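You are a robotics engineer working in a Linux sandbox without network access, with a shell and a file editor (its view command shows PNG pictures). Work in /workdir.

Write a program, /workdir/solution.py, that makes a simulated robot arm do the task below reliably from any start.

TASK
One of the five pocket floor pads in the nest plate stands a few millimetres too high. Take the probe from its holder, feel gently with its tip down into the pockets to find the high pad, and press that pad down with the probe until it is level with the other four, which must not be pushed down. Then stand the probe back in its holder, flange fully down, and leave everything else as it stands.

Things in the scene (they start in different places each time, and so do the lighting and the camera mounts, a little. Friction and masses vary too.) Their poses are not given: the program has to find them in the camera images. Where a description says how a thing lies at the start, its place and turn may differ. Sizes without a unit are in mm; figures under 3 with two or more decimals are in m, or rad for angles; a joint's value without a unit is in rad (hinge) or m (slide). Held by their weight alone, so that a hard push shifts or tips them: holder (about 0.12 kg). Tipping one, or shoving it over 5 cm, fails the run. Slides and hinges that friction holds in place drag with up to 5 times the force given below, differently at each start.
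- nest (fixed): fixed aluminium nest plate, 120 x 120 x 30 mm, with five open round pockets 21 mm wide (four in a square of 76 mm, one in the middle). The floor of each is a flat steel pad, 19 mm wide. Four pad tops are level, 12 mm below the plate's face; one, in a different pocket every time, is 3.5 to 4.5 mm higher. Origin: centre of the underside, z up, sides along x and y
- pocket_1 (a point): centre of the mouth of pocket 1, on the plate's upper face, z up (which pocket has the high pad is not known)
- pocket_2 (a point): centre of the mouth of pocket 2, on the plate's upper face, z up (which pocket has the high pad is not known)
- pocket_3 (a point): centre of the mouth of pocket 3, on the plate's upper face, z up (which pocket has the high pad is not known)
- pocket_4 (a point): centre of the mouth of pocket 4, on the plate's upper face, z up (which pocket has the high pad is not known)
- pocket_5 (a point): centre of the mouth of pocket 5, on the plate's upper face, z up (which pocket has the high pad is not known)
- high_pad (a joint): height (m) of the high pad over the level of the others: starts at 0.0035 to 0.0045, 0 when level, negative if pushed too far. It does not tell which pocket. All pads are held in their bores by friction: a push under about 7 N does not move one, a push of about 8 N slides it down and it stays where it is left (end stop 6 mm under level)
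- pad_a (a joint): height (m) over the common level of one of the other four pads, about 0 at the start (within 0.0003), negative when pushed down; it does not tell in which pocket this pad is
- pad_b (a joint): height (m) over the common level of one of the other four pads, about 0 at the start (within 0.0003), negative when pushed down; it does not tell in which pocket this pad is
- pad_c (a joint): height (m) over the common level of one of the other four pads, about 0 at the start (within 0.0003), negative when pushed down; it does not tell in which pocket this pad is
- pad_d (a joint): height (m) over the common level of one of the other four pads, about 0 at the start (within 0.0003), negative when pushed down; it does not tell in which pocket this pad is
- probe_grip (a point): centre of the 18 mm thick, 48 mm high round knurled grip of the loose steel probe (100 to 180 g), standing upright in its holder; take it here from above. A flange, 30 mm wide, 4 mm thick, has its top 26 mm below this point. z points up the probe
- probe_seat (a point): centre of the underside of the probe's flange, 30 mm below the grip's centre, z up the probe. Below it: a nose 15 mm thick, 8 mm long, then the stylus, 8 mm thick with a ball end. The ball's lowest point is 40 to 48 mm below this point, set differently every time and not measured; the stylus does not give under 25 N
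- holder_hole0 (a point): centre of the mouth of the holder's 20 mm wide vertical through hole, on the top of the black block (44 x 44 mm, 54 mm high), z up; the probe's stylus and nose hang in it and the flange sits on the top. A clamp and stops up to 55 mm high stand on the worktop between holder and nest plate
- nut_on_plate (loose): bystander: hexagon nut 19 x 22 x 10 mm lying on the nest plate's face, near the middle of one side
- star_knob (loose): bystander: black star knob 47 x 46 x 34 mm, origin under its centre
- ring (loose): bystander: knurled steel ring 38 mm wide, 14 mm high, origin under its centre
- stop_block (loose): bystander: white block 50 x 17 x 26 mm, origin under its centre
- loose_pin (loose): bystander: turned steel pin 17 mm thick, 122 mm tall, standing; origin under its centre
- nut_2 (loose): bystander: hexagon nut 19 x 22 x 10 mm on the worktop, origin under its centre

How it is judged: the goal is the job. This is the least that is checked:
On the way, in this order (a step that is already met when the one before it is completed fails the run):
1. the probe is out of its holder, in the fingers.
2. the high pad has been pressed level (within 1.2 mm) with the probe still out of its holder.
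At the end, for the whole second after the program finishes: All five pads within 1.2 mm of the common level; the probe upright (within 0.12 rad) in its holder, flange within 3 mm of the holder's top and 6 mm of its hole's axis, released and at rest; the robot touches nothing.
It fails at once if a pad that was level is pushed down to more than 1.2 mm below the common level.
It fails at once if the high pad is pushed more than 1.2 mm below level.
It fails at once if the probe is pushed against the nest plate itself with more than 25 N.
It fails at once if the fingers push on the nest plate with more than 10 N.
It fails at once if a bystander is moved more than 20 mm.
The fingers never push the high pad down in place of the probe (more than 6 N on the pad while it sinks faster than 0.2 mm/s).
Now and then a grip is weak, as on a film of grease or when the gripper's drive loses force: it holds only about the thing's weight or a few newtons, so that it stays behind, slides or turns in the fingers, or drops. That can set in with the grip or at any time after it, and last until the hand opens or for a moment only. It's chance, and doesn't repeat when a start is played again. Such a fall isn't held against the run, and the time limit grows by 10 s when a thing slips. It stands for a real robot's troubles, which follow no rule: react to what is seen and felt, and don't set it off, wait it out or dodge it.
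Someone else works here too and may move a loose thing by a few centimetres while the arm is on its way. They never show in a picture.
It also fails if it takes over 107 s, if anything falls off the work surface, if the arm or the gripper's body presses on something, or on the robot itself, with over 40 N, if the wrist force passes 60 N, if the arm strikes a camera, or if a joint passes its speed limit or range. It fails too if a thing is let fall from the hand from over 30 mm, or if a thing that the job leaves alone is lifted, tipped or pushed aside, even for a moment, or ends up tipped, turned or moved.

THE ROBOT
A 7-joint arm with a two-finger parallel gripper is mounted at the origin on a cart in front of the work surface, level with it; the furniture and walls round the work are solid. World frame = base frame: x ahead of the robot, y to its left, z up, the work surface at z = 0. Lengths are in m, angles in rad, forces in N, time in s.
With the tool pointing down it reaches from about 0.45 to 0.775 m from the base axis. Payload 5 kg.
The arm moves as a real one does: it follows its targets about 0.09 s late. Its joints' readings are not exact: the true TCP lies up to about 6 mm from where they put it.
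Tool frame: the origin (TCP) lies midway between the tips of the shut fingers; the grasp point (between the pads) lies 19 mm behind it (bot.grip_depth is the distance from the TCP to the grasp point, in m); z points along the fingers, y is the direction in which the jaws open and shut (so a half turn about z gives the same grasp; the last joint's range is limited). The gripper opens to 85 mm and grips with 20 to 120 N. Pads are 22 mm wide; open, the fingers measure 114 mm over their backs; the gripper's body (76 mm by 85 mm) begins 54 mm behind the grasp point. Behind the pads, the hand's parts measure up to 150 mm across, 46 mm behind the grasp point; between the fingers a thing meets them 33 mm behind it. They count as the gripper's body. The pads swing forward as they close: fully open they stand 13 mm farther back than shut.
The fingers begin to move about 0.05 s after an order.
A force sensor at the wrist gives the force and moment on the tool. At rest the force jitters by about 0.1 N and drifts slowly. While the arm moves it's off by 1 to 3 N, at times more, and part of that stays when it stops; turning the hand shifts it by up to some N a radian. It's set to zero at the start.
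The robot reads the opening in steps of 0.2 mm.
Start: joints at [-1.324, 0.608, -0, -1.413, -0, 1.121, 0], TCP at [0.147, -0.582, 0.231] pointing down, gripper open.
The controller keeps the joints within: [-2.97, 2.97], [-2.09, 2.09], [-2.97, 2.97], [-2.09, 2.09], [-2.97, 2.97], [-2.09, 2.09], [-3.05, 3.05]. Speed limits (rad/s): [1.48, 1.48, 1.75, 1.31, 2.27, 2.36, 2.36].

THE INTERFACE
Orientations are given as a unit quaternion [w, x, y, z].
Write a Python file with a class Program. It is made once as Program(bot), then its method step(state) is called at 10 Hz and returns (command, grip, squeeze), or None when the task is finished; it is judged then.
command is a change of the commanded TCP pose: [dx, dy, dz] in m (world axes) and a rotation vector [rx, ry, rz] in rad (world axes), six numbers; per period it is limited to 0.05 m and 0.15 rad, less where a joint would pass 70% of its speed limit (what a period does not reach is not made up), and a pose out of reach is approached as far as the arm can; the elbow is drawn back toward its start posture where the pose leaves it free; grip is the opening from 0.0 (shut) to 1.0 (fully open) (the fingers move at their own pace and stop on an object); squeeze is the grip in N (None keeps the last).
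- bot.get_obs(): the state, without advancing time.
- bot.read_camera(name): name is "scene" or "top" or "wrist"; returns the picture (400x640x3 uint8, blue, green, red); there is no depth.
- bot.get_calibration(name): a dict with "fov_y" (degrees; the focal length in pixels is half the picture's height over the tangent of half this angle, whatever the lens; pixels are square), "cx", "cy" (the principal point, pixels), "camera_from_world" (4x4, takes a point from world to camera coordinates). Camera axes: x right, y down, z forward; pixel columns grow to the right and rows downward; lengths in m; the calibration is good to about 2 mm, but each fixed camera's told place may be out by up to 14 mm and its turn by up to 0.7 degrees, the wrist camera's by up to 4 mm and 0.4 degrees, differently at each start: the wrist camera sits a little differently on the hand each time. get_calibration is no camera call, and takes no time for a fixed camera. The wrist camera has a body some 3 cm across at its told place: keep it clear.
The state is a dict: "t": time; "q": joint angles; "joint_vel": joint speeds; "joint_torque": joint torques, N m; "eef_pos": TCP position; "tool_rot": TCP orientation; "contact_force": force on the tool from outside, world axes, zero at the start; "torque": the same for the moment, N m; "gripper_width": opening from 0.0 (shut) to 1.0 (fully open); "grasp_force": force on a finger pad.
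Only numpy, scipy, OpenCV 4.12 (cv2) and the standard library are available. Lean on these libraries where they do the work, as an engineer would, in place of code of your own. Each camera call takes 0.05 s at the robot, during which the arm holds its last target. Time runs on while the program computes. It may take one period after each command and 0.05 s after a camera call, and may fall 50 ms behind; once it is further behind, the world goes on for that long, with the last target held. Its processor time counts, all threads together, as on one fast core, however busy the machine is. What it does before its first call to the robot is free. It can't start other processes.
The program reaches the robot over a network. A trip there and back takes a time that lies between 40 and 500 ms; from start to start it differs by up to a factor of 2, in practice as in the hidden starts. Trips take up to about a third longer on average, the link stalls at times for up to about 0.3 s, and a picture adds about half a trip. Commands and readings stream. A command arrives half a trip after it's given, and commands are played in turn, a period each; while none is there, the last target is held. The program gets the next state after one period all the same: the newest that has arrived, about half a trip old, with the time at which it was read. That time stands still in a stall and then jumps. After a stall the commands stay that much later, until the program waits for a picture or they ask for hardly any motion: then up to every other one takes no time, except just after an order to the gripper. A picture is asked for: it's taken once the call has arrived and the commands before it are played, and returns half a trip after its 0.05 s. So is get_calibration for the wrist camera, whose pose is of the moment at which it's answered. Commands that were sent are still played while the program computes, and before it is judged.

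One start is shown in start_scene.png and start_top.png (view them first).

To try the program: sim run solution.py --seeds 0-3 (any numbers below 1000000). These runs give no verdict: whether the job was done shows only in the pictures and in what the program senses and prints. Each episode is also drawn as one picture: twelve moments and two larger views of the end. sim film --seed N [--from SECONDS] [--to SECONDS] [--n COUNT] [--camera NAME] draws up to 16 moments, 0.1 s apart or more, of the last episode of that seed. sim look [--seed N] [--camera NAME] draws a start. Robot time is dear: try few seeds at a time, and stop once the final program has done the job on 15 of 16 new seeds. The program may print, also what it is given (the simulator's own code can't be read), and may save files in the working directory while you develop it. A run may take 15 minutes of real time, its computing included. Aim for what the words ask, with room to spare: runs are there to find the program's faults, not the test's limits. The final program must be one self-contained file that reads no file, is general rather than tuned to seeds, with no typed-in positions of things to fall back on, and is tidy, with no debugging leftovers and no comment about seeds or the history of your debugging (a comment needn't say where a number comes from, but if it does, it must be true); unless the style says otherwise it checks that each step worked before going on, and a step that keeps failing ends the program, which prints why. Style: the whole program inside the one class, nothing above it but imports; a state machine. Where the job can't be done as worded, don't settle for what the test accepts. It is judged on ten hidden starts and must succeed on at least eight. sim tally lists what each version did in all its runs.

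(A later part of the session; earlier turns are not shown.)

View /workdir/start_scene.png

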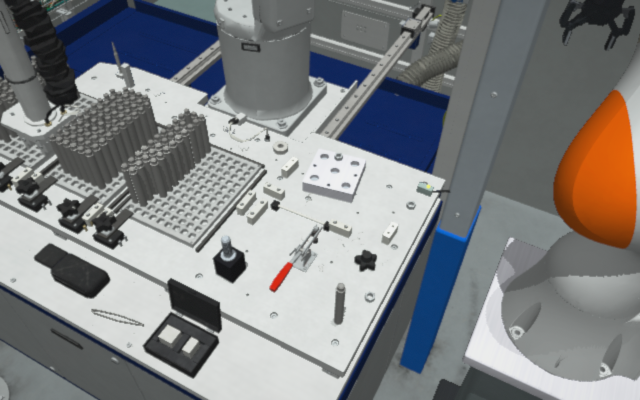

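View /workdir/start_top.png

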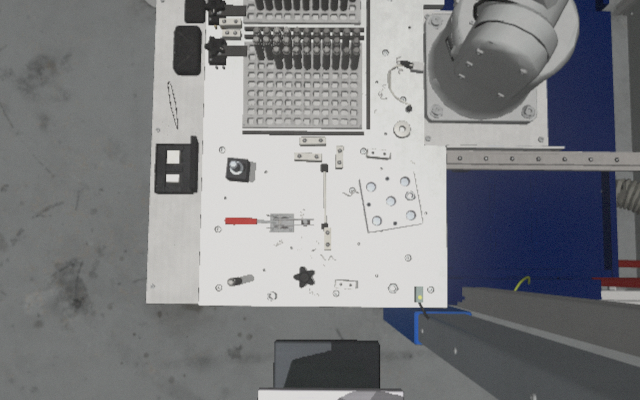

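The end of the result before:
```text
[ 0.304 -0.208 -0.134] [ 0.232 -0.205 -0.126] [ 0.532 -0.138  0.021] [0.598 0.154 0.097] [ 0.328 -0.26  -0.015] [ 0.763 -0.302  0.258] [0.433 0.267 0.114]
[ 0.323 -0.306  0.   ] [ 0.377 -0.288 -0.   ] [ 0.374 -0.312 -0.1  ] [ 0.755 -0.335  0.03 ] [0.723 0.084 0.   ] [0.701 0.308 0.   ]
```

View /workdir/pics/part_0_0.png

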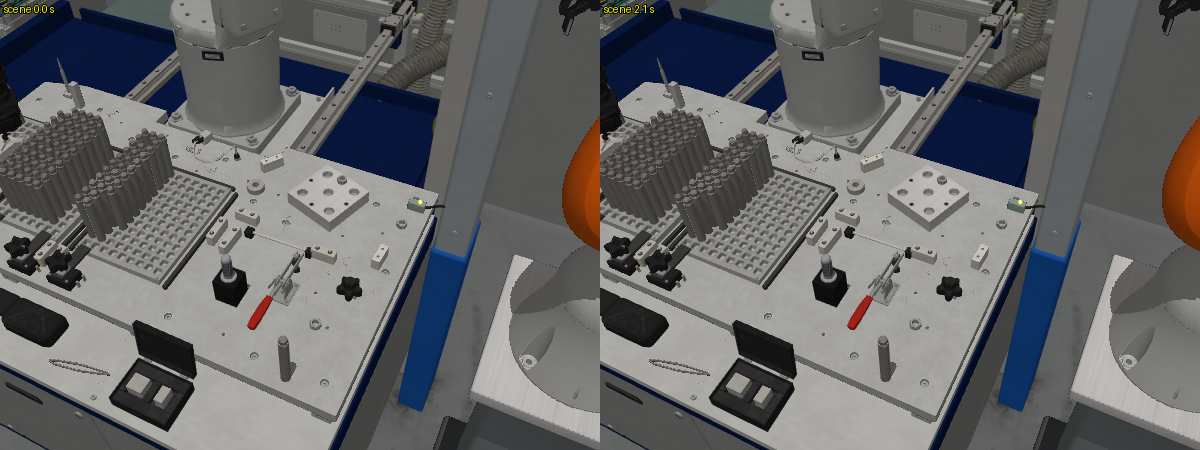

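```bash
cd /workdir; cat > dev/base.py <<'E'
import numpy as np, cv2, pickle, os, time
from scipy.spatial.transform import Rotation as R
class Program:
    def __init__(s,bot):
        s.bot=bot; s.g=s.run(); s.log=[]; s.pics=[]; s.grip=1.0; s.sq=60; s.p=None
    def step(s,st):
        s.st=st
        if s.p is None:
            s.p=st['eef_pos'].copy(); s.r=R.from_quat(st['tool_rot'],scalar_first=True)
        p,r=s.p.copy(),s.r
        try: next(s.g)
        except StopIteration:
            pickle.dump((s.log,s.pics),open('/workdir/dev/%s_%d.pk'%(s.tag,os.getpid()),'wb')); print(os.getpid()); return None
        s.log.append((st,s.p.copy()))
        return np.r_[s.p-p,(s.r*r.inv()).as_rotvec()],s.grip,s.sq
    def rot(s,yaw): return R.from_euler('z',yaw)*R.from_euler('x',np.pi)
    def cyl(s,a,b,T):
        a=np.array(a);b=np.array(b);n=int(T*10)
        for i in range(1,n+1):
            u=(1-np.cos(np.pi*i/n))/2;r,az,z,yaw=a+(b-a)*u
            s.p=np.array([r*np.cos(az),r*np.sin(az),z]);s.r=s.rot(yaw);yield
    def lin(s,b,T,yaw=None):
        a=s.p.copy();n=int(T*10);r0=s.r;dr=np.zeros(3) if yaw is None else (s.rot(yaw)*r0.inv()).as_rotvec()
        for i in range(1,n+1):
            u=(1-np.cos(np.pi*i/n))/2;s.p=a+(np.array(b)-a)*u;s.r=R.from_rotvec(dr*u)*r0;yield
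    def wait(s,n):
        for i in range(n): yield
    def pic(s,c='wrist'):
        s.pics.append((c,s.bot.read_camera(c),s.bot.get_calibration(c),s.bot.get_obs()))
        o=s.pics[-1][3];print(c,round(o['t'],2),(1000*(o['eef_pos']-s.p)).round(2),o['q'].round(2),o['contact_force'].round(2))
    def enter(s):
        yield from s.cyl((.6,-1.324,.2313,-1.324),(.18,-1.324,.48,0),2.6)
        yield from s.cyl((.18,-1.324,.48,0),(.18,0,.48,0),2.1)
        yield from s.cyl((.18,0,.48,0),(.52,0,.25,0),2.6)
E
cat dev/base.py > dev/e1.py; cat >> dev/e1.py <<'E'
    tag='e1'
    def run(s):
        s.pic('top');s.pic('scene')
        yield from s.enter()
        yield from s.wait(4); s.pic()
        for p,y in (((.53,-.12,.15),0),((.53,-.12,.09),0),((.53,-.12,.17),0),((.58,.18,.2),0),((.58,.18,.14),0)):
            yield from s.lin(p,2,y); yield from s.wait(4); s.pic()
E
sim run dev/e1.py --seeds 0,4,5
```

```text
seed 0: ran (23.67 s)
  peaks (forces smoothed over 0.04 s; joint_speed as a share of its limit): {'wrist_N': 0.89, 'joint_speed': 0.54}
  printed:
    top 0.17 [-0.  0. -0.] [-1.32  0.61 -0.   -1.41 -0.    1.12  0.  ] [0.04 0.13 0.05]
    scene 0.42 [-0.  0. -0.] [-1.32  0.61  0.   -1.41 -0.    1.12 -0.  ] [-0.21 -0.01 -0.04]
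    wrist 8.48 [-0.    0.03  0.  ] [-0.33  0.45  0.44 -1.66 -0.21  1.08  0.17] [-0.94 -0.48  0.09]
    wrist 11.25 [0.01 0.03 0.  ] [-0.33  0.6   0.15 -1.67 -0.11  0.88 -0.14] [-1.06 -0.48  0.06]
    wrist 14.02 [ 0.    0.01 -0.  ] [-0.27  0.7   0.06 -1.69 -0.05  0.75 -0.18] [-1.53 -0.32  0.22]
    wrist 16.78 [-0.   -0.01 -0.  ] [-0.24  0.57  0.03 -1.66 -0.02  0.91 -0.21] [-1.27 -0.43 -0.1 ]
    wrist 19.55 [ 0.   -0.01  0.  ] [ 0.27  0.66  0.04 -1.42 -0.03  1.07  0.32] [-0.97 -0.71 -0.45]
    wrist 22.32 [-0. -0. -0.] [ 0.29  0.73  0.02 -1.46 -0.01  0.95  0.31] [-1.    0.02  0.01]
    1044
seed 4: ran (24.48 s)
  peaks (forces smoothed over 0.04 s; joint_speed as a share of its limit): {'wrist_N': 0.89, 'joint_speed': 0.53}
  printed:
    top 0.22 [-0. -0. -0.] [-1.32  0.61 -0.   -1.41 -0.    1.12  0.  ] [0.   0.11 0.26]
    scene 0.53 [ 0. -0.  0.] [-1.32  0.61  0.   -1.41 -0.    1.12 -0.  ] [ 0.09 -0.01  0.13]
    wrist 8.71 [ 0. -0.  0.] [-0.31  0.44  0.41 -1.66 -0.2   1.08  0.16] [0.87 0.1  0.  ]
    wrist 11.58 [-0. -0.  0.] [-0.32  0.6   0.14 -1.67 -0.1   0.88 -0.14] [0.64 0.33 0.14]
    wrist 14.47 [0.   0.01 0.  ] [-0.26  0.7   0.05 -1.69 -0.05  0.75 -0.18] [1.   0.21 0.17]
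    wrist 17.34 [-0.  0. -0.] [-0.24  0.57  0.03 -1.66 -0.02  0.91 -0.21] [ 0.63  0.11 -0.21]
    wrist 20.22 [-0.  0. -0.] [ 0.27  0.66  0.04 -1.42 -0.03  1.07  0.32] [0.73 0.34 0.01]
    wrist 23.1 [-0.  0.  0.] [ 0.29  0.73  0.02 -1.46 -0.01  0.95  0.31] [0.74 0.28 0.05]
    1045
seed 5: ran (25.42 s)
  peaks (forces smoothed over 0.04 s; joint_speed as a share of its limit): {'wrist_N': 0.89, 'joint_speed': 0.56}
  printed:
    top 0.28 [-0. -0.  0.] [-1.32  0.61 -0.   -1.41  0.    1.12 -0.  ] [-0.06 -0.04  0.1 ]
    scene 0.65 [-0. -0.  0.] [-1.32  0.61 -0.   -1.41 -0.    1.12 -0.  ] [-0.03  0.18  0.21]
    wrist 8.97 [-0. -0.  0.] [-0.32  0.45  0.42 -1.66 -0.2   1.08  0.16] [-0.13 -0.43  0.11]
    wrist 11.98 [-0. -0. -0.] [-0.33  0.6   0.14 -1.67 -0.11  0.88 -0.14] [ 0.06 -0.45 -0.03]
    wrist 14.98 [ 0.    0.01 -0.  ] [-0.26  0.7   0.06 -1.69 -0.05  0.75 -0.18] [-0.17 -0.41  0.  ]
    wrist 18.0 [-0. -0. -0.] [-0.24  0.57  0.03 -1.66 -0.02  0.91 -0.21] [-0.09 -0.37 -0.52]
    wrist 21.01 [-0.    0.01 -0.  ] [ 0.27  0.66  0.04 -1.42 -0.03  1.07  0.32] [-0.19 -0.96 -0.19]
    wrist 24.02 [-0. -0. -0.] [ 0.29  0.73  0.02 -1.46 -0.01  0.95  0.31] [-0.06 -0.7   0.32]
    1047
seed 0 drawn, picture: /workdir/pics/film_9_0.png
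seed 4 drawn, picture: /workdir/pics/film_9_4.png
seed 5 drawn, picture: /workdir/pics/film_9_5.png
3 run
```

```bash
cd /workdir; cat > dev/m.py <<'E'
import pickle,sys,cv2,numpy as np
ims=[]
for f in sys.argv[1:]:
    log,pics=pickle.load(open(f,'rb'))
    ims+=[p[1] for p in pics if p[0]=='wrist']
while len(ims)%3: ims.append(ims[0]*0)
cv2.imwrite('dev/m.png',np.vstack([np.hstack(ims[i:i+3]) for i in range(0,len(ims),3)]))
E
python3 dev/m.py dev/e1_1044.pk dev/e1_1047.pk; python3 -c "
import pickle,numpy as np
log,_=pickle.load(open('dev/e1_1044.pk','rb'))
for st,p in log[:85:3]: print(round(st['t'],2),st['q'].round(2),p.round(3),st['eef_pos'].round(3))
"
```

View /workdir/dev/m.png

View /workdir/pics/film_9_0.png

```text
0.0 [-1.32  0.61  0.   -1.41 -0.    1.12  0.  ] [ 0.146 -0.58   0.232] [ 0.147 -0.582  0.231]
0.72 [-1.32  0.6   0.   -1.42 -0.    1.12 -0.01] [ 0.141 -0.558  0.246] [ 0.146 -0.58   0.232]
1.02 [-1.34  0.54  0.02 -1.48 -0.01  1.12 -0.07] [ 0.129 -0.513  0.273] [ 0.141 -0.558  0.246]
1.32 [-1.36  0.41  0.04 -1.6  -0.02  1.13 -0.21] [ 0.113 -0.45   0.312] [ 0.129 -0.513  0.273]
1.62 [-1.39  0.23  0.07 -1.74 -0.02  1.17 -0.41] [ 0.095 -0.378  0.356] [ 0.114 -0.451  0.312]
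1.92 [-1.41  0.03  0.09 -1.86 -0.    1.25 -0.66] [ 0.077 -0.306  0.4  ] [ 0.095 -0.379  0.356]
2.22 [-1.4  -0.18  0.06 -1.94  0.01  1.39 -0.91] [ 0.061 -0.243  0.438] [ 0.077 -0.307  0.4  ]
2.52 [-1.36 -0.36  0.03 -1.97  0.01  1.53 -1.11] [ 0.05  -0.198  0.466] [ 0.061 -0.244  0.438]
2.82 [-1.32 -0.48 -0.   -1.97 -0.    1.65 -1.24] [ 0.044 -0.176  0.479] [ 0.05  -0.199  0.465]
3.12 [-1.3  -0.53 -0.01 -1.96 -0.01  1.71 -1.3 ] [ 0.049 -0.173  0.48 ] [ 0.045 -0.177  0.479]
3.42 [-1.3  -0.54  0.   -1.96  0.    1.72 -1.3 ] [ 0.074 -0.164  0.48 ] [ 0.049 -0.173  0.48 ]
3.72 [-1.29 -0.54  0.07 -1.96  0.04  1.72 -1.22] [ 0.111 -0.141  0.48 ] [ 0.074 -0.164  0.48 ]
4.02 [-1.25 -0.55  0.16 -1.96  0.09  1.73 -1.09] [ 0.147 -0.103  0.48 ] [ 0.111 -0.141  0.48 ]
4.32 [-1.18 -0.58  0.26 -1.96  0.15  1.74 -0.93] [ 0.17  -0.058  0.48 ] [ 0.147 -0.104  0.48 ]
4.62 [-1.11 -0.62  0.35 -1.96  0.2   1.77 -0.79] [ 0.179 -0.021  0.48 ] [ 0.17  -0.059  0.48 ]
4.92 [-1.08 -0.66  0.41 -1.96  0.25  1.79 -0.69] [ 0.18  -0.001  0.48 ] [ 0.179 -0.021  0.48 ]
5.22 [-1.01 -0.67  0.42 -1.96  0.26  1.8  -0.61] [0.185 0.    0.477] [ 0.18  -0.002  0.48 ]
5.52 [-0.92 -0.64  0.41 -1.97  0.25  1.77 -0.54] [0.21 0.   0.46] [ 0.185 -0.     0.476]
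5.82 [-0.86 -0.57  0.45 -1.98  0.24  1.68 -0.45] [0.253 0.    0.43 ] [ 0.21 -0.    0.46]
6.12 [-0.82 -0.45  0.53 -1.99  0.22  1.55 -0.34] [0.309 0.    0.393] [ 0.253 -0.     0.431]
6.42 [-0.76 -0.26  0.62 -1.97  0.15  1.39 -0.19] [0.37  0.    0.351] [ 0.309 -0.     0.393]
6.72 [-0.75 -0.03  0.73 -1.92  0.02  1.24 -0.02] [0.429 0.    0.312] [ 0.37  -0.     0.352]
7.02 [-0.64  0.19  0.73 -1.84 -0.14  1.16  0.13] [0.477 0.    0.279] [ 0.428 -0.     0.312]
7.32 [-0.52  0.35  0.64 -1.75 -0.23  1.12  0.2 ] [0.509 0.    0.257] [ 0.477 -0.     0.279]
7.62 [-0.43  0.43  0.56 -1.69 -0.26  1.09  0.21] [0.52 0.   0.25] [0.508 0.    0.258]
7.92 [-0.38  0.46  0.5  -1.66 -0.24  1.08  0.2 ] [0.52 0.   0.25] [0.52 0.   0.25]
8.58 [-0.33  0.45  0.44 -1.66 -0.21  1.08  0.17] [ 0.52  -0.003  0.248] [ 0.52 -0.    0.25]
8.88 [-0.31  0.45  0.41 -1.66 -0.2   1.07  0.15] [ 0.521 -0.018  0.235] [ 0.52  -0.003  0.247]
9.18 [-0.3   0.46  0.36 -1.67 -0.18  1.04  0.11] [ 0.523 -0.041  0.215] [ 0.522 -0.018  0.235]
```

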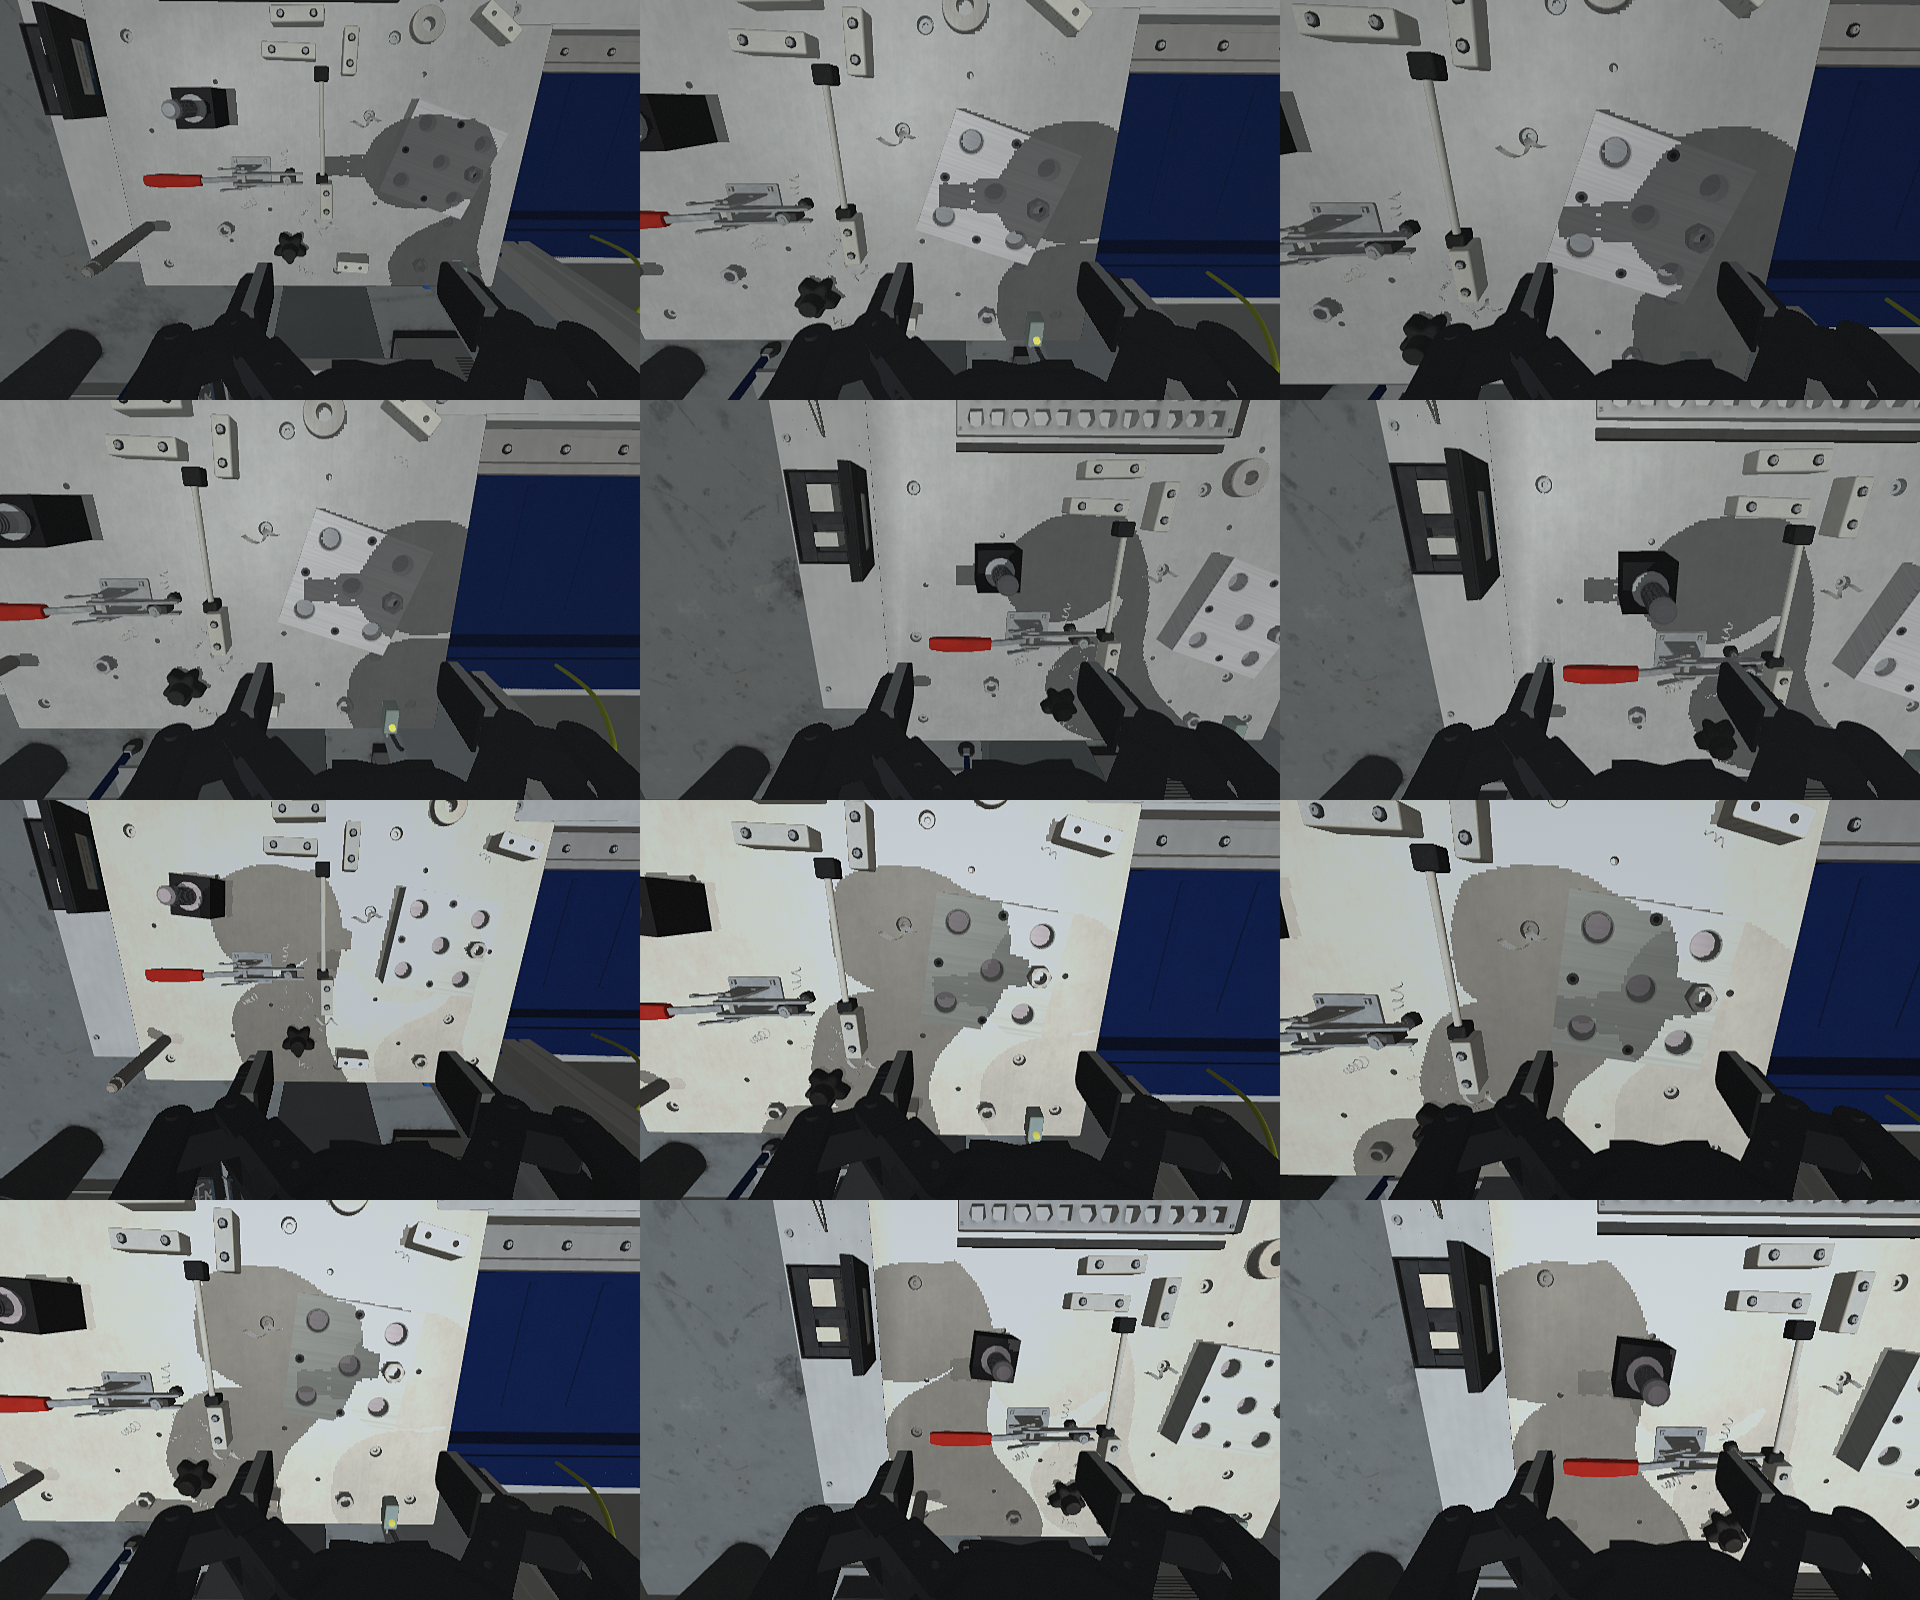

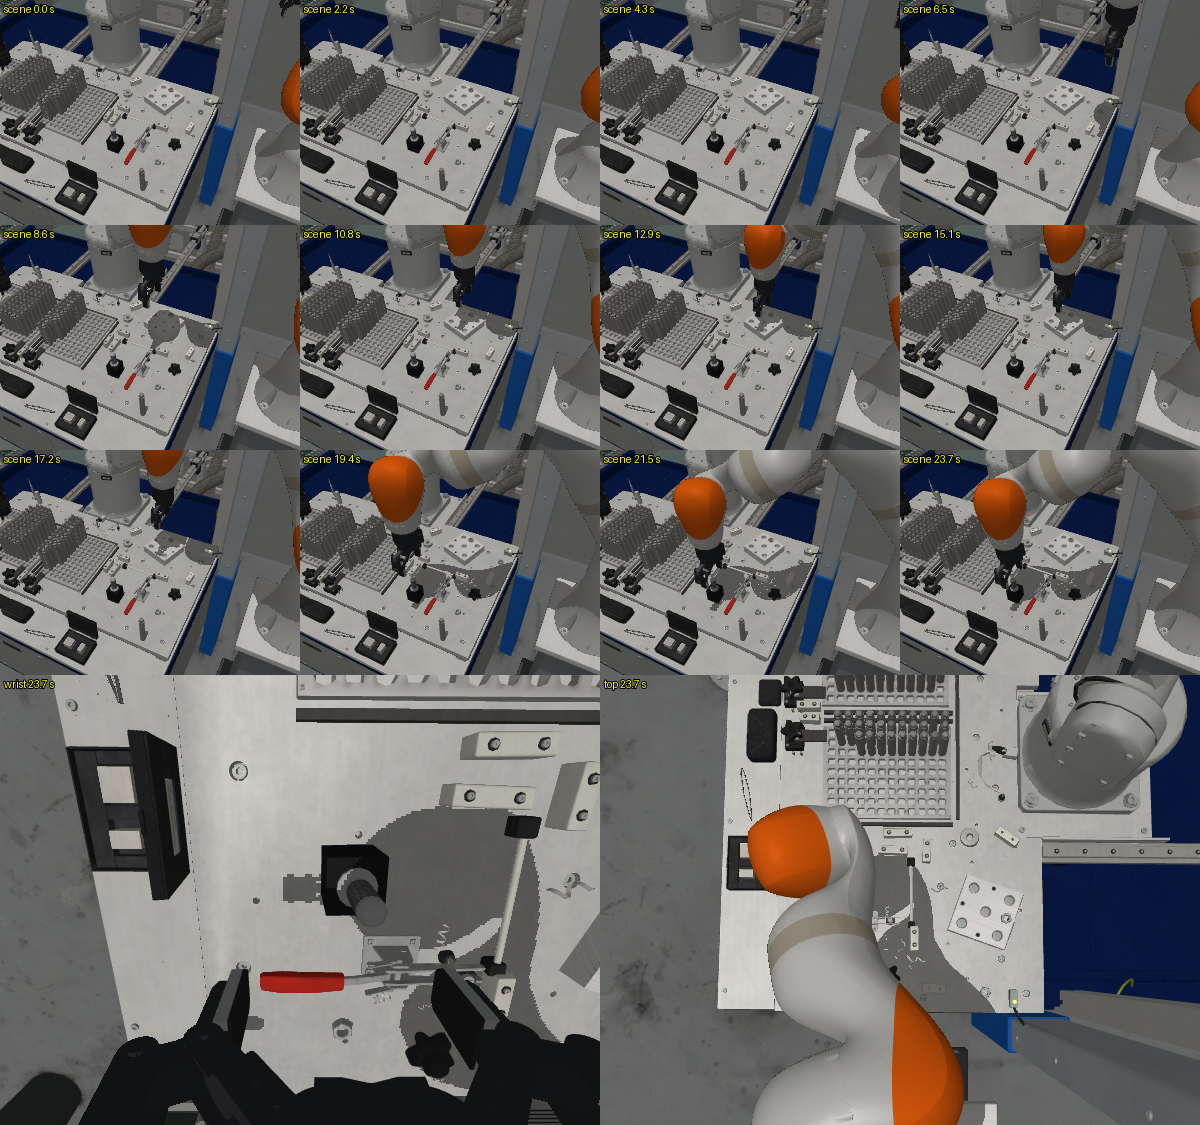

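```bash
cd /workdir; cat > dev/z.py <<'E'
import pickle,sys,cv2,numpy as np
rows=[]
for f in ('1044','1045','1047'):
    log,pics=pickle.load(open('dev/e1_%s.pk'%f,'rb'))
    a=pics[4][1][90:330,250:490];b=pics[7][1][110:260,300:450]
    rows.append(np.vstack([cv2.resize(x,(620,620),interpolation=cv2.INTER_CUBIC) for x in (a,b)]))
cv2.imwrite('dev/m.png',np.hstack(rows))
E
python3 dev/z.py
```

View /workdir/dev/m.png

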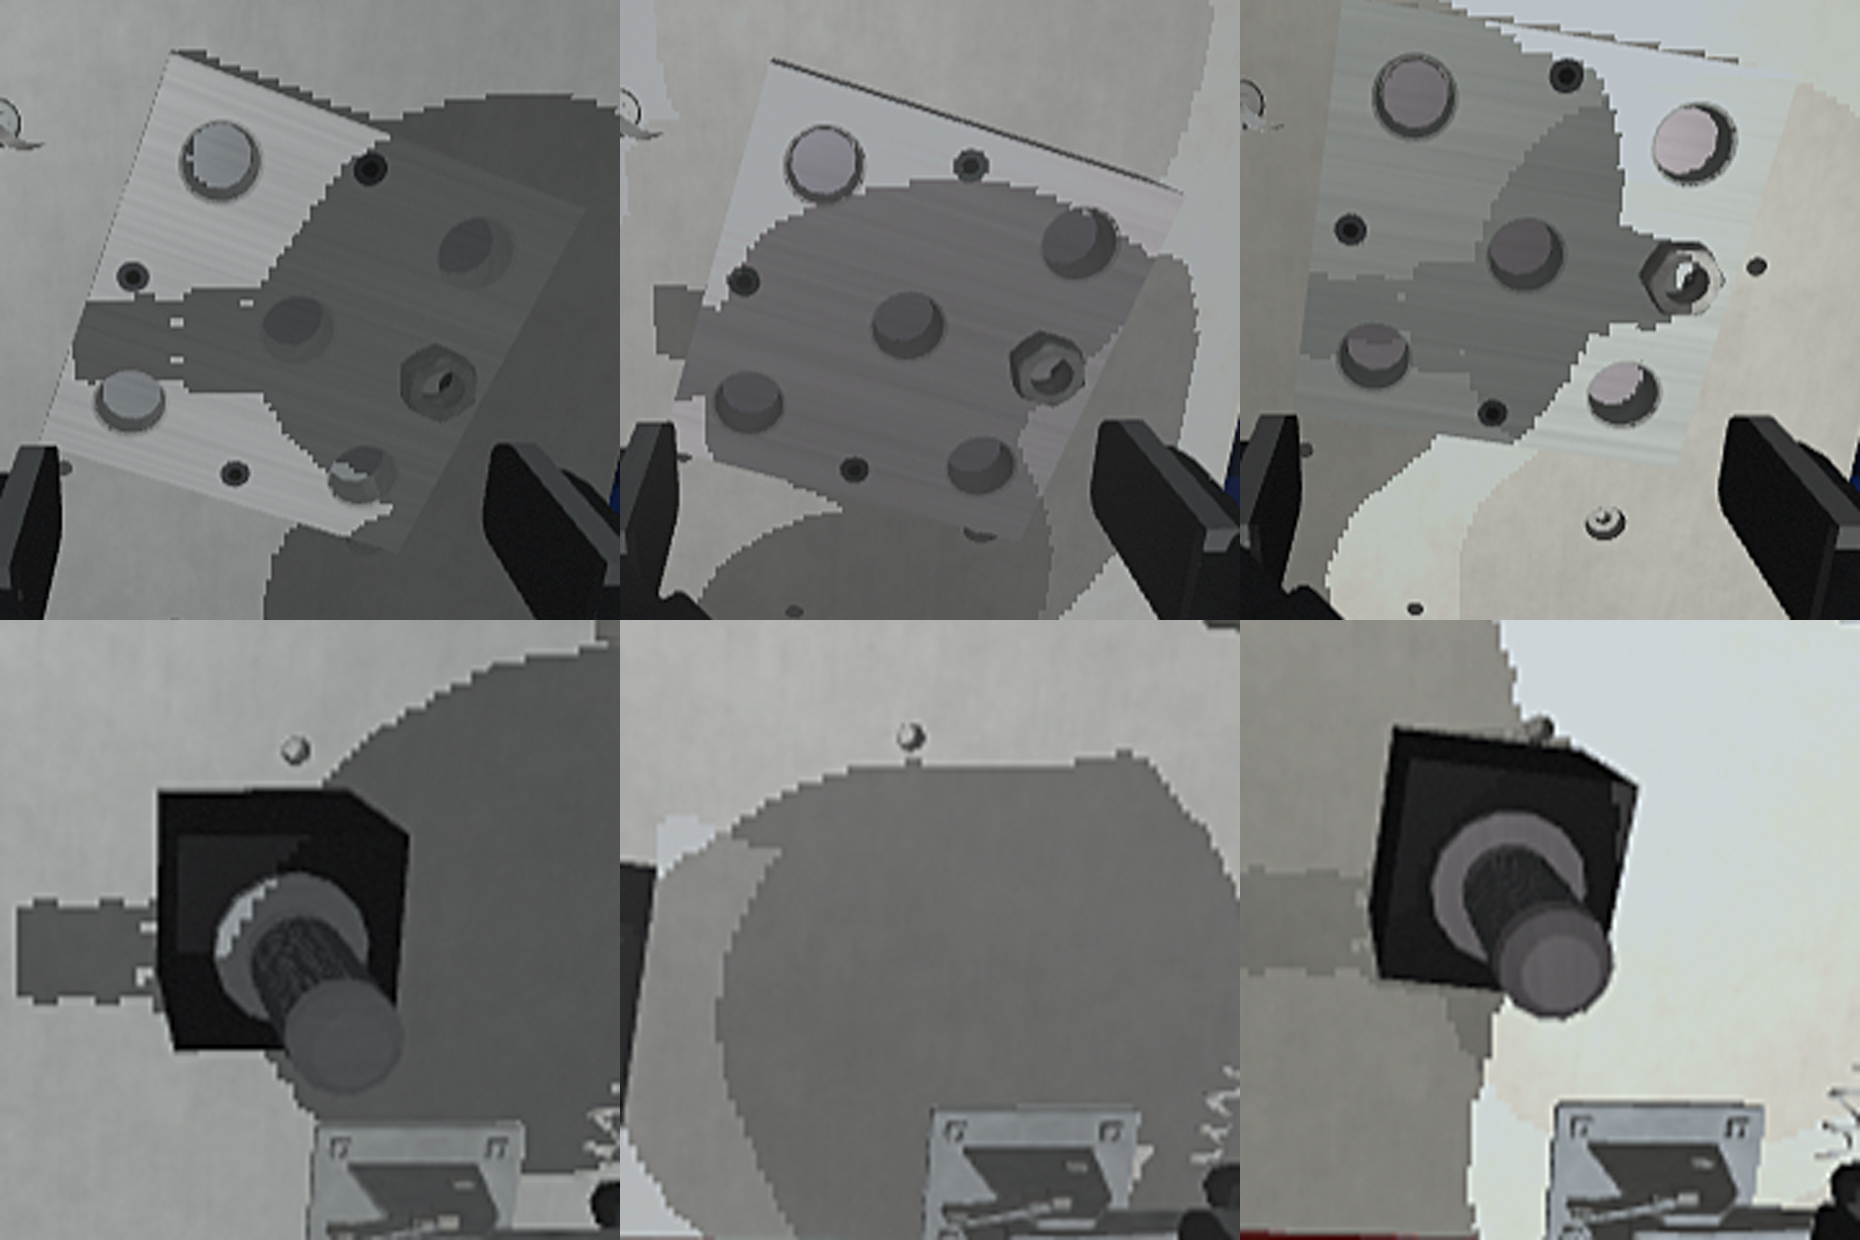

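```bash
cd /workdir; cat > dev/vis.py <<'E'
import numpy as np, cv2
from scipy.optimize import minimize
from scipy.ndimage import map_coordinates
class Vis:
    FACE_Z=0.030; POCKET_R=0.0105
    POCKETS=0.038*np.array([[0,0],[1,1],[-1,1],[-1,-1],[1,-1]])
    def mk(self,img,cal):
        f=img.shape[0]/2/np.tan(np.radians(cal['fov_y'])/2)
        K=np.array([[f,0,cal['cx']],[0,f,cal['cy']],[0,0,1]])
        T=np.array(cal['camera_from_world'])
        grey=cv2.cvtColor(img,cv2.COLOR_BGR2GRAY).astype(np.float32)
        return {'img':img,'grey':grey,'P':K@T[:3],'eye':np.linalg.inv(T)[:3,3]}
    @staticmethod
    def project(view,pts):
        h=pts@view['P'][:,:3].T+view['P'][:,3]
        return h[...,:2]/h[...,2:]
    @staticmethod
    def plan(view,corner,size,z,res=0.001):
        H=view['P']@np.array([[res,0,corner[0]],[0,res,corner[1]],[0,0,z],[0,0,1]])
        return cv2.warpPerspective(view['grey'],H,tuple(int(round(s/res)) for s in size),flags=cv2.INTER_LINEAR|cv2.WARP_INVERSE_MAP,borderMode=cv2.BORDER_REPLICATE)
    @staticmethod
    def edges(grey,sigma,floor):
        g=cv2.GaussianBlur(np.log(grey+20),(0,0),sigma)
        gx=cv2.Sobel(g,cv2.CV_32F,1,0,scale=1/8);gy=cv2.Sobel(g,cv2.CV_32F,0,1,scale=1/8)
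        n=gx*gx+gy*gy+floor**2
        return (gx*gx-gy*gy)/n,2*gx*gy/n
    def rings(self,grey,r):
        c,s=self.edges(grey,0.8,0.008)
        n=int(r)+4
        y,x=np.mgrid[-n:n+1,-n:n+1];w=np.exp(-0.5*((np.hypot(x,y)-r)/1.0)**2);w/=w.sum();a=2*np.arctan2(y,x)
        return cv2.filter2D(c,-1,w*np.cos(a))+cv2.filter2D(s,-1,w*np.sin(a))
    def pockets(self,xy,yaw):
        c,s=np.cos(yaw),np.sin(yaw)
        return np.asarray(xy)+self.POCKETS@np.array([[c,s],[-s,c]])
    def search_nest(self,view,corner,size):
        ring=self.rings(self.plan(view,corner,size,self.FACE_Z),self.POCKET_R*1000)
        ring=np.sqrt(np.maximum(ring,0));m=55;h,w=ring.shape;best=(-1,)
        for yaw in np.radians(np.arange(-45,45,1.5)):
            tot=sum(ring[m+j:h-m+j,m+i:w-m+i] for i,j in np.rint(self.pockets((0,0),yaw)*1000).astype(int))/5
            _,v,_,at=cv2.minMaxLoc(tot)
            if v>best[0]: best=(v,np.array(corner)+(np.array(at)+m)/1000,yaw)
        return best
    def search_holder(self,view,corner,size):
        g=self.plan(view,corner,size,0.054)
        y,x=np.mgrid[-45:46,-45:46];r=np.hypot(x,y)
        dark=(g<0.35*np.median(g)).astype(np.float32)
        k=lambda m:m/m.sum()
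        sc=cv2.filter2D(dark,-1,k((r>17)&(r<22))-0.5*k(r<13)-k((r>36)&(r<45)))
        _,v,_,at=cv2.minMaxLoc(sc);s2=sc.copy();cv2.circle(s2,at,40,0,-1)
        return v,np.array(corner)+np.array(at)/1000,s2.max()
    def circle(self,c,r,n=48):
        a=np.linspace(0,2*np.pi,n,endpoint=False);u=np.c_[np.cos(a),np.sin(a),0*a]
        return np.asarray(c)+r*u,np.c_[-u[:,1],u[:,0],0*a]
    def fit(self,view,model,x0,steps,sigmas=(1.5,0.7)):
        x=np.array(x0,float);steps=np.array(steps)
        for sg in sigmas:
            g=cv2.GaussianBlur(np.log(view['grey']+20),(0,0),sg)
            gx=cv2.Sobel(g,cv2.CV_32F,1,0,scale=1/8);gy=cv2.Sobel(g,cv2.CV_32F,0,1,scale=1/8)
            def cost(d):
                p,t=model(x+d*steps);uv=self.project(view,p);tt=self.project(view,p+1e-4*t)-uv;tt/=np.linalg.norm(tt,axis=1)[:,None]
                a=map_coordinates(gx,uv.T[::-1],order=1);b=map_coordinates(gy,uv.T[::-1],order=1)
                return -np.mean(np.sqrt(np.abs(a*tt[:,1]-b*tt[:,0]))-np.sqrt(np.abs(a*tt[:,0]+b*tt[:,1]))*0.5)
            r=minimize(cost,0*x,method='Nelder-Mead',options=dict(initial_simplex=np.vstack([0*x,np.eye(len(x))]),xatol=0.03,fatol=1e-4))
            x=x+r.x*steps
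        return x,-r.fun
    def nest_model(self,x):
        P=[self.circle((*c,x[2]),self.POCKET_R,32) for c in self.pockets(x[:2],x[3])]
        return np.vstack([p[0] for p in P]),np.vstack([p[1] for p in P])
E
cat > dev/t1.py <<'E'
import sys;sys.path.insert(0,'dev')
from vis import *
import pickle,glob,time
V=Vis();np.set_printoptions(precision=4,suppress=True)
for f in sorted(glob.glob('dev/g_*.pk')):
    d=pickle.load(open(f,'rb'));v=V.mk(d['top'],d['top_cal']);t=time.time()
    print(V.search_nest(v,(.36,-.34),(.46,.68)),V.search_holder(v,(.4,-.34),(.4,.68)),time.time()-t)
out=[]
for f in ('1044','1045','1047'):
    log,pics=pickle.load(open('dev/e1_%s.pk'%f,'rb'))
    s,c,y=V.search_nest(V.mk(*pics[0][1:3]),(.36,-.34),(.46,.68));print(f,s,c,y)
    for p in pics[2:6]:
        v=V.mk(*p[1:3]);t=time.time();s,c2,y=V.search_nest(v,c-.1,(.2,.2));x,q=V.fit(v,V.nest_model,[*c2,.03,y],[.001,.001,.002,.02]);print('  ',s,c2,x,q,time.time()-t)
        im=cv2.resize(p[1],None,fx=3,fy=3,interpolation=cv2.INTER_CUBIC)
        uv=V.project(v,V.nest_model(x)[0])*3+1
        for u in uv: cv2.circle(im,tuple(np.rint(u).astype(int)),1,(0,0,255),-1)
        u=uv.mean(0).astype(int);out.append(cv2.getRectSubPix(im,(480,480),(int(u[0]),int(u[1]))))
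cv2.imwrite('dev/m.png',np.vstack([np.hstack(out[i:i+4]) for i in (0,4,8)]))
E
python3 dev/t1.py
```

View /workdir/dev/m.png

```text
(0.9076195955276489, array([ 0.54 , -0.134]), np.float64(-0.34033920413889424)) (0.7942447066307068, array([0.608, 0.159]), np.float32(0.3393383)) 0.0543062686920166
(0.9283784627914429, array([ 0.531, -0.144]), np.float64(-0.2879793265790644)) (0.6309487223625183, array([0.664, 0.209]), np.float32(0.31321877)) 0.04964637756347656
(0.8987747430801392, array([ 0.532, -0.147]), np.float64(0.3141592653589793)) (0.8796475529670715, array([0.592, 0.158]), np.float32(0.33656654)) 0.04909229278564453
(0.8393791317939758, array([ 0.5  , -0.143]), np.float64(0.05235987755982989)) (0.6385475397109985, array([0.651, 0.161]), np.float32(0.35551912)) 0.04946541786193848
(0.7687653303146362, array([ 0.551, -0.128]), np.float64(-0.15707963267948966)) (0.7709036469459534, array([0.605, 0.162]), np.float32(0.27722192)) 0.049371957778930664
(0.7977771759033203, array([ 0.517, -0.127]), np.float64(-0.2879793265790644)) (0.7375765442848206, array([0.571, 0.237]), np.float32(0.199012)) 0.04597663879394531
1044 0.9085367918014526 [ 0.54  -0.134] -0.34033920413889424
   0.9128872156143188 [ 0.528 -0.138] [ 0.5287 -0.136   0.0345 -0.345 ] 0.20293378662472553 0.03808140754699707
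   0.8721795082092285 [ 0.528 -0.137] [ 0.5297 -0.1358  0.0353 -0.3459] 0.2721415834903059 0.04384422302246094
   0.869917094707489 [ 0.528 -0.137] [ 0.5303 -0.1362  0.0352 -0.3428] 0.2599087124295287 0.04427146911621094
   0.8842023015022278 [ 0.528 -0.136] [ 0.5295 -0.1354  0.0354 -0.3485] 0.27853532346350995 0.0396268367767334
1045 0.7947307825088501 [ 0.517 -0.127] -0.2879793265790644
   0.9125210046768188 [ 0.528 -0.135] [ 0.528  -0.1344  0.0311 -0.2942] 0.3418286419479796 0.03106403350830078
   0.9166348576545715 [ 0.529 -0.134] [ 0.5293 -0.1343  0.0311 -0.2959] 0.30551061781912825 0.03212714195251465
   0.9125997424125671 [ 0.529 -0.134] [ 0.5298 -0.1343  0.0308 -0.2977] 0.2959733504620999 0.03353762626647949
   0.9120731353759766 [ 0.529 -0.134] [ 0.5291 -0.134   0.0311 -0.2972] 0.3089750766400751 0.03265976905822754
1047 0.7707732319831848 [ 0.551 -0.128] -0.15707963267948966
   0.8728430867195129 [ 0.55  -0.134] [ 0.5496 -0.1333  0.0325 -0.1589] 0.39186845210533905 0.03291749954223633
   0.894984245300293 [ 0.551 -0.133] [ 0.5512 -0.1326  0.0317 -0.1625] 0.35234499276067316 0.04089236259460449
   0.89860999584198 [ 0.551 -0.132] [ 0.5518 -0.1325  0.0321 -0.1633] 0.34224680189683987 0.03720593452453613
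   0.8940848112106323 [ 0.551 -0.132] [ 0.5512 -0.1322  0.0319 -0.1603] 0.349029200979471 0.03618645668029785
```

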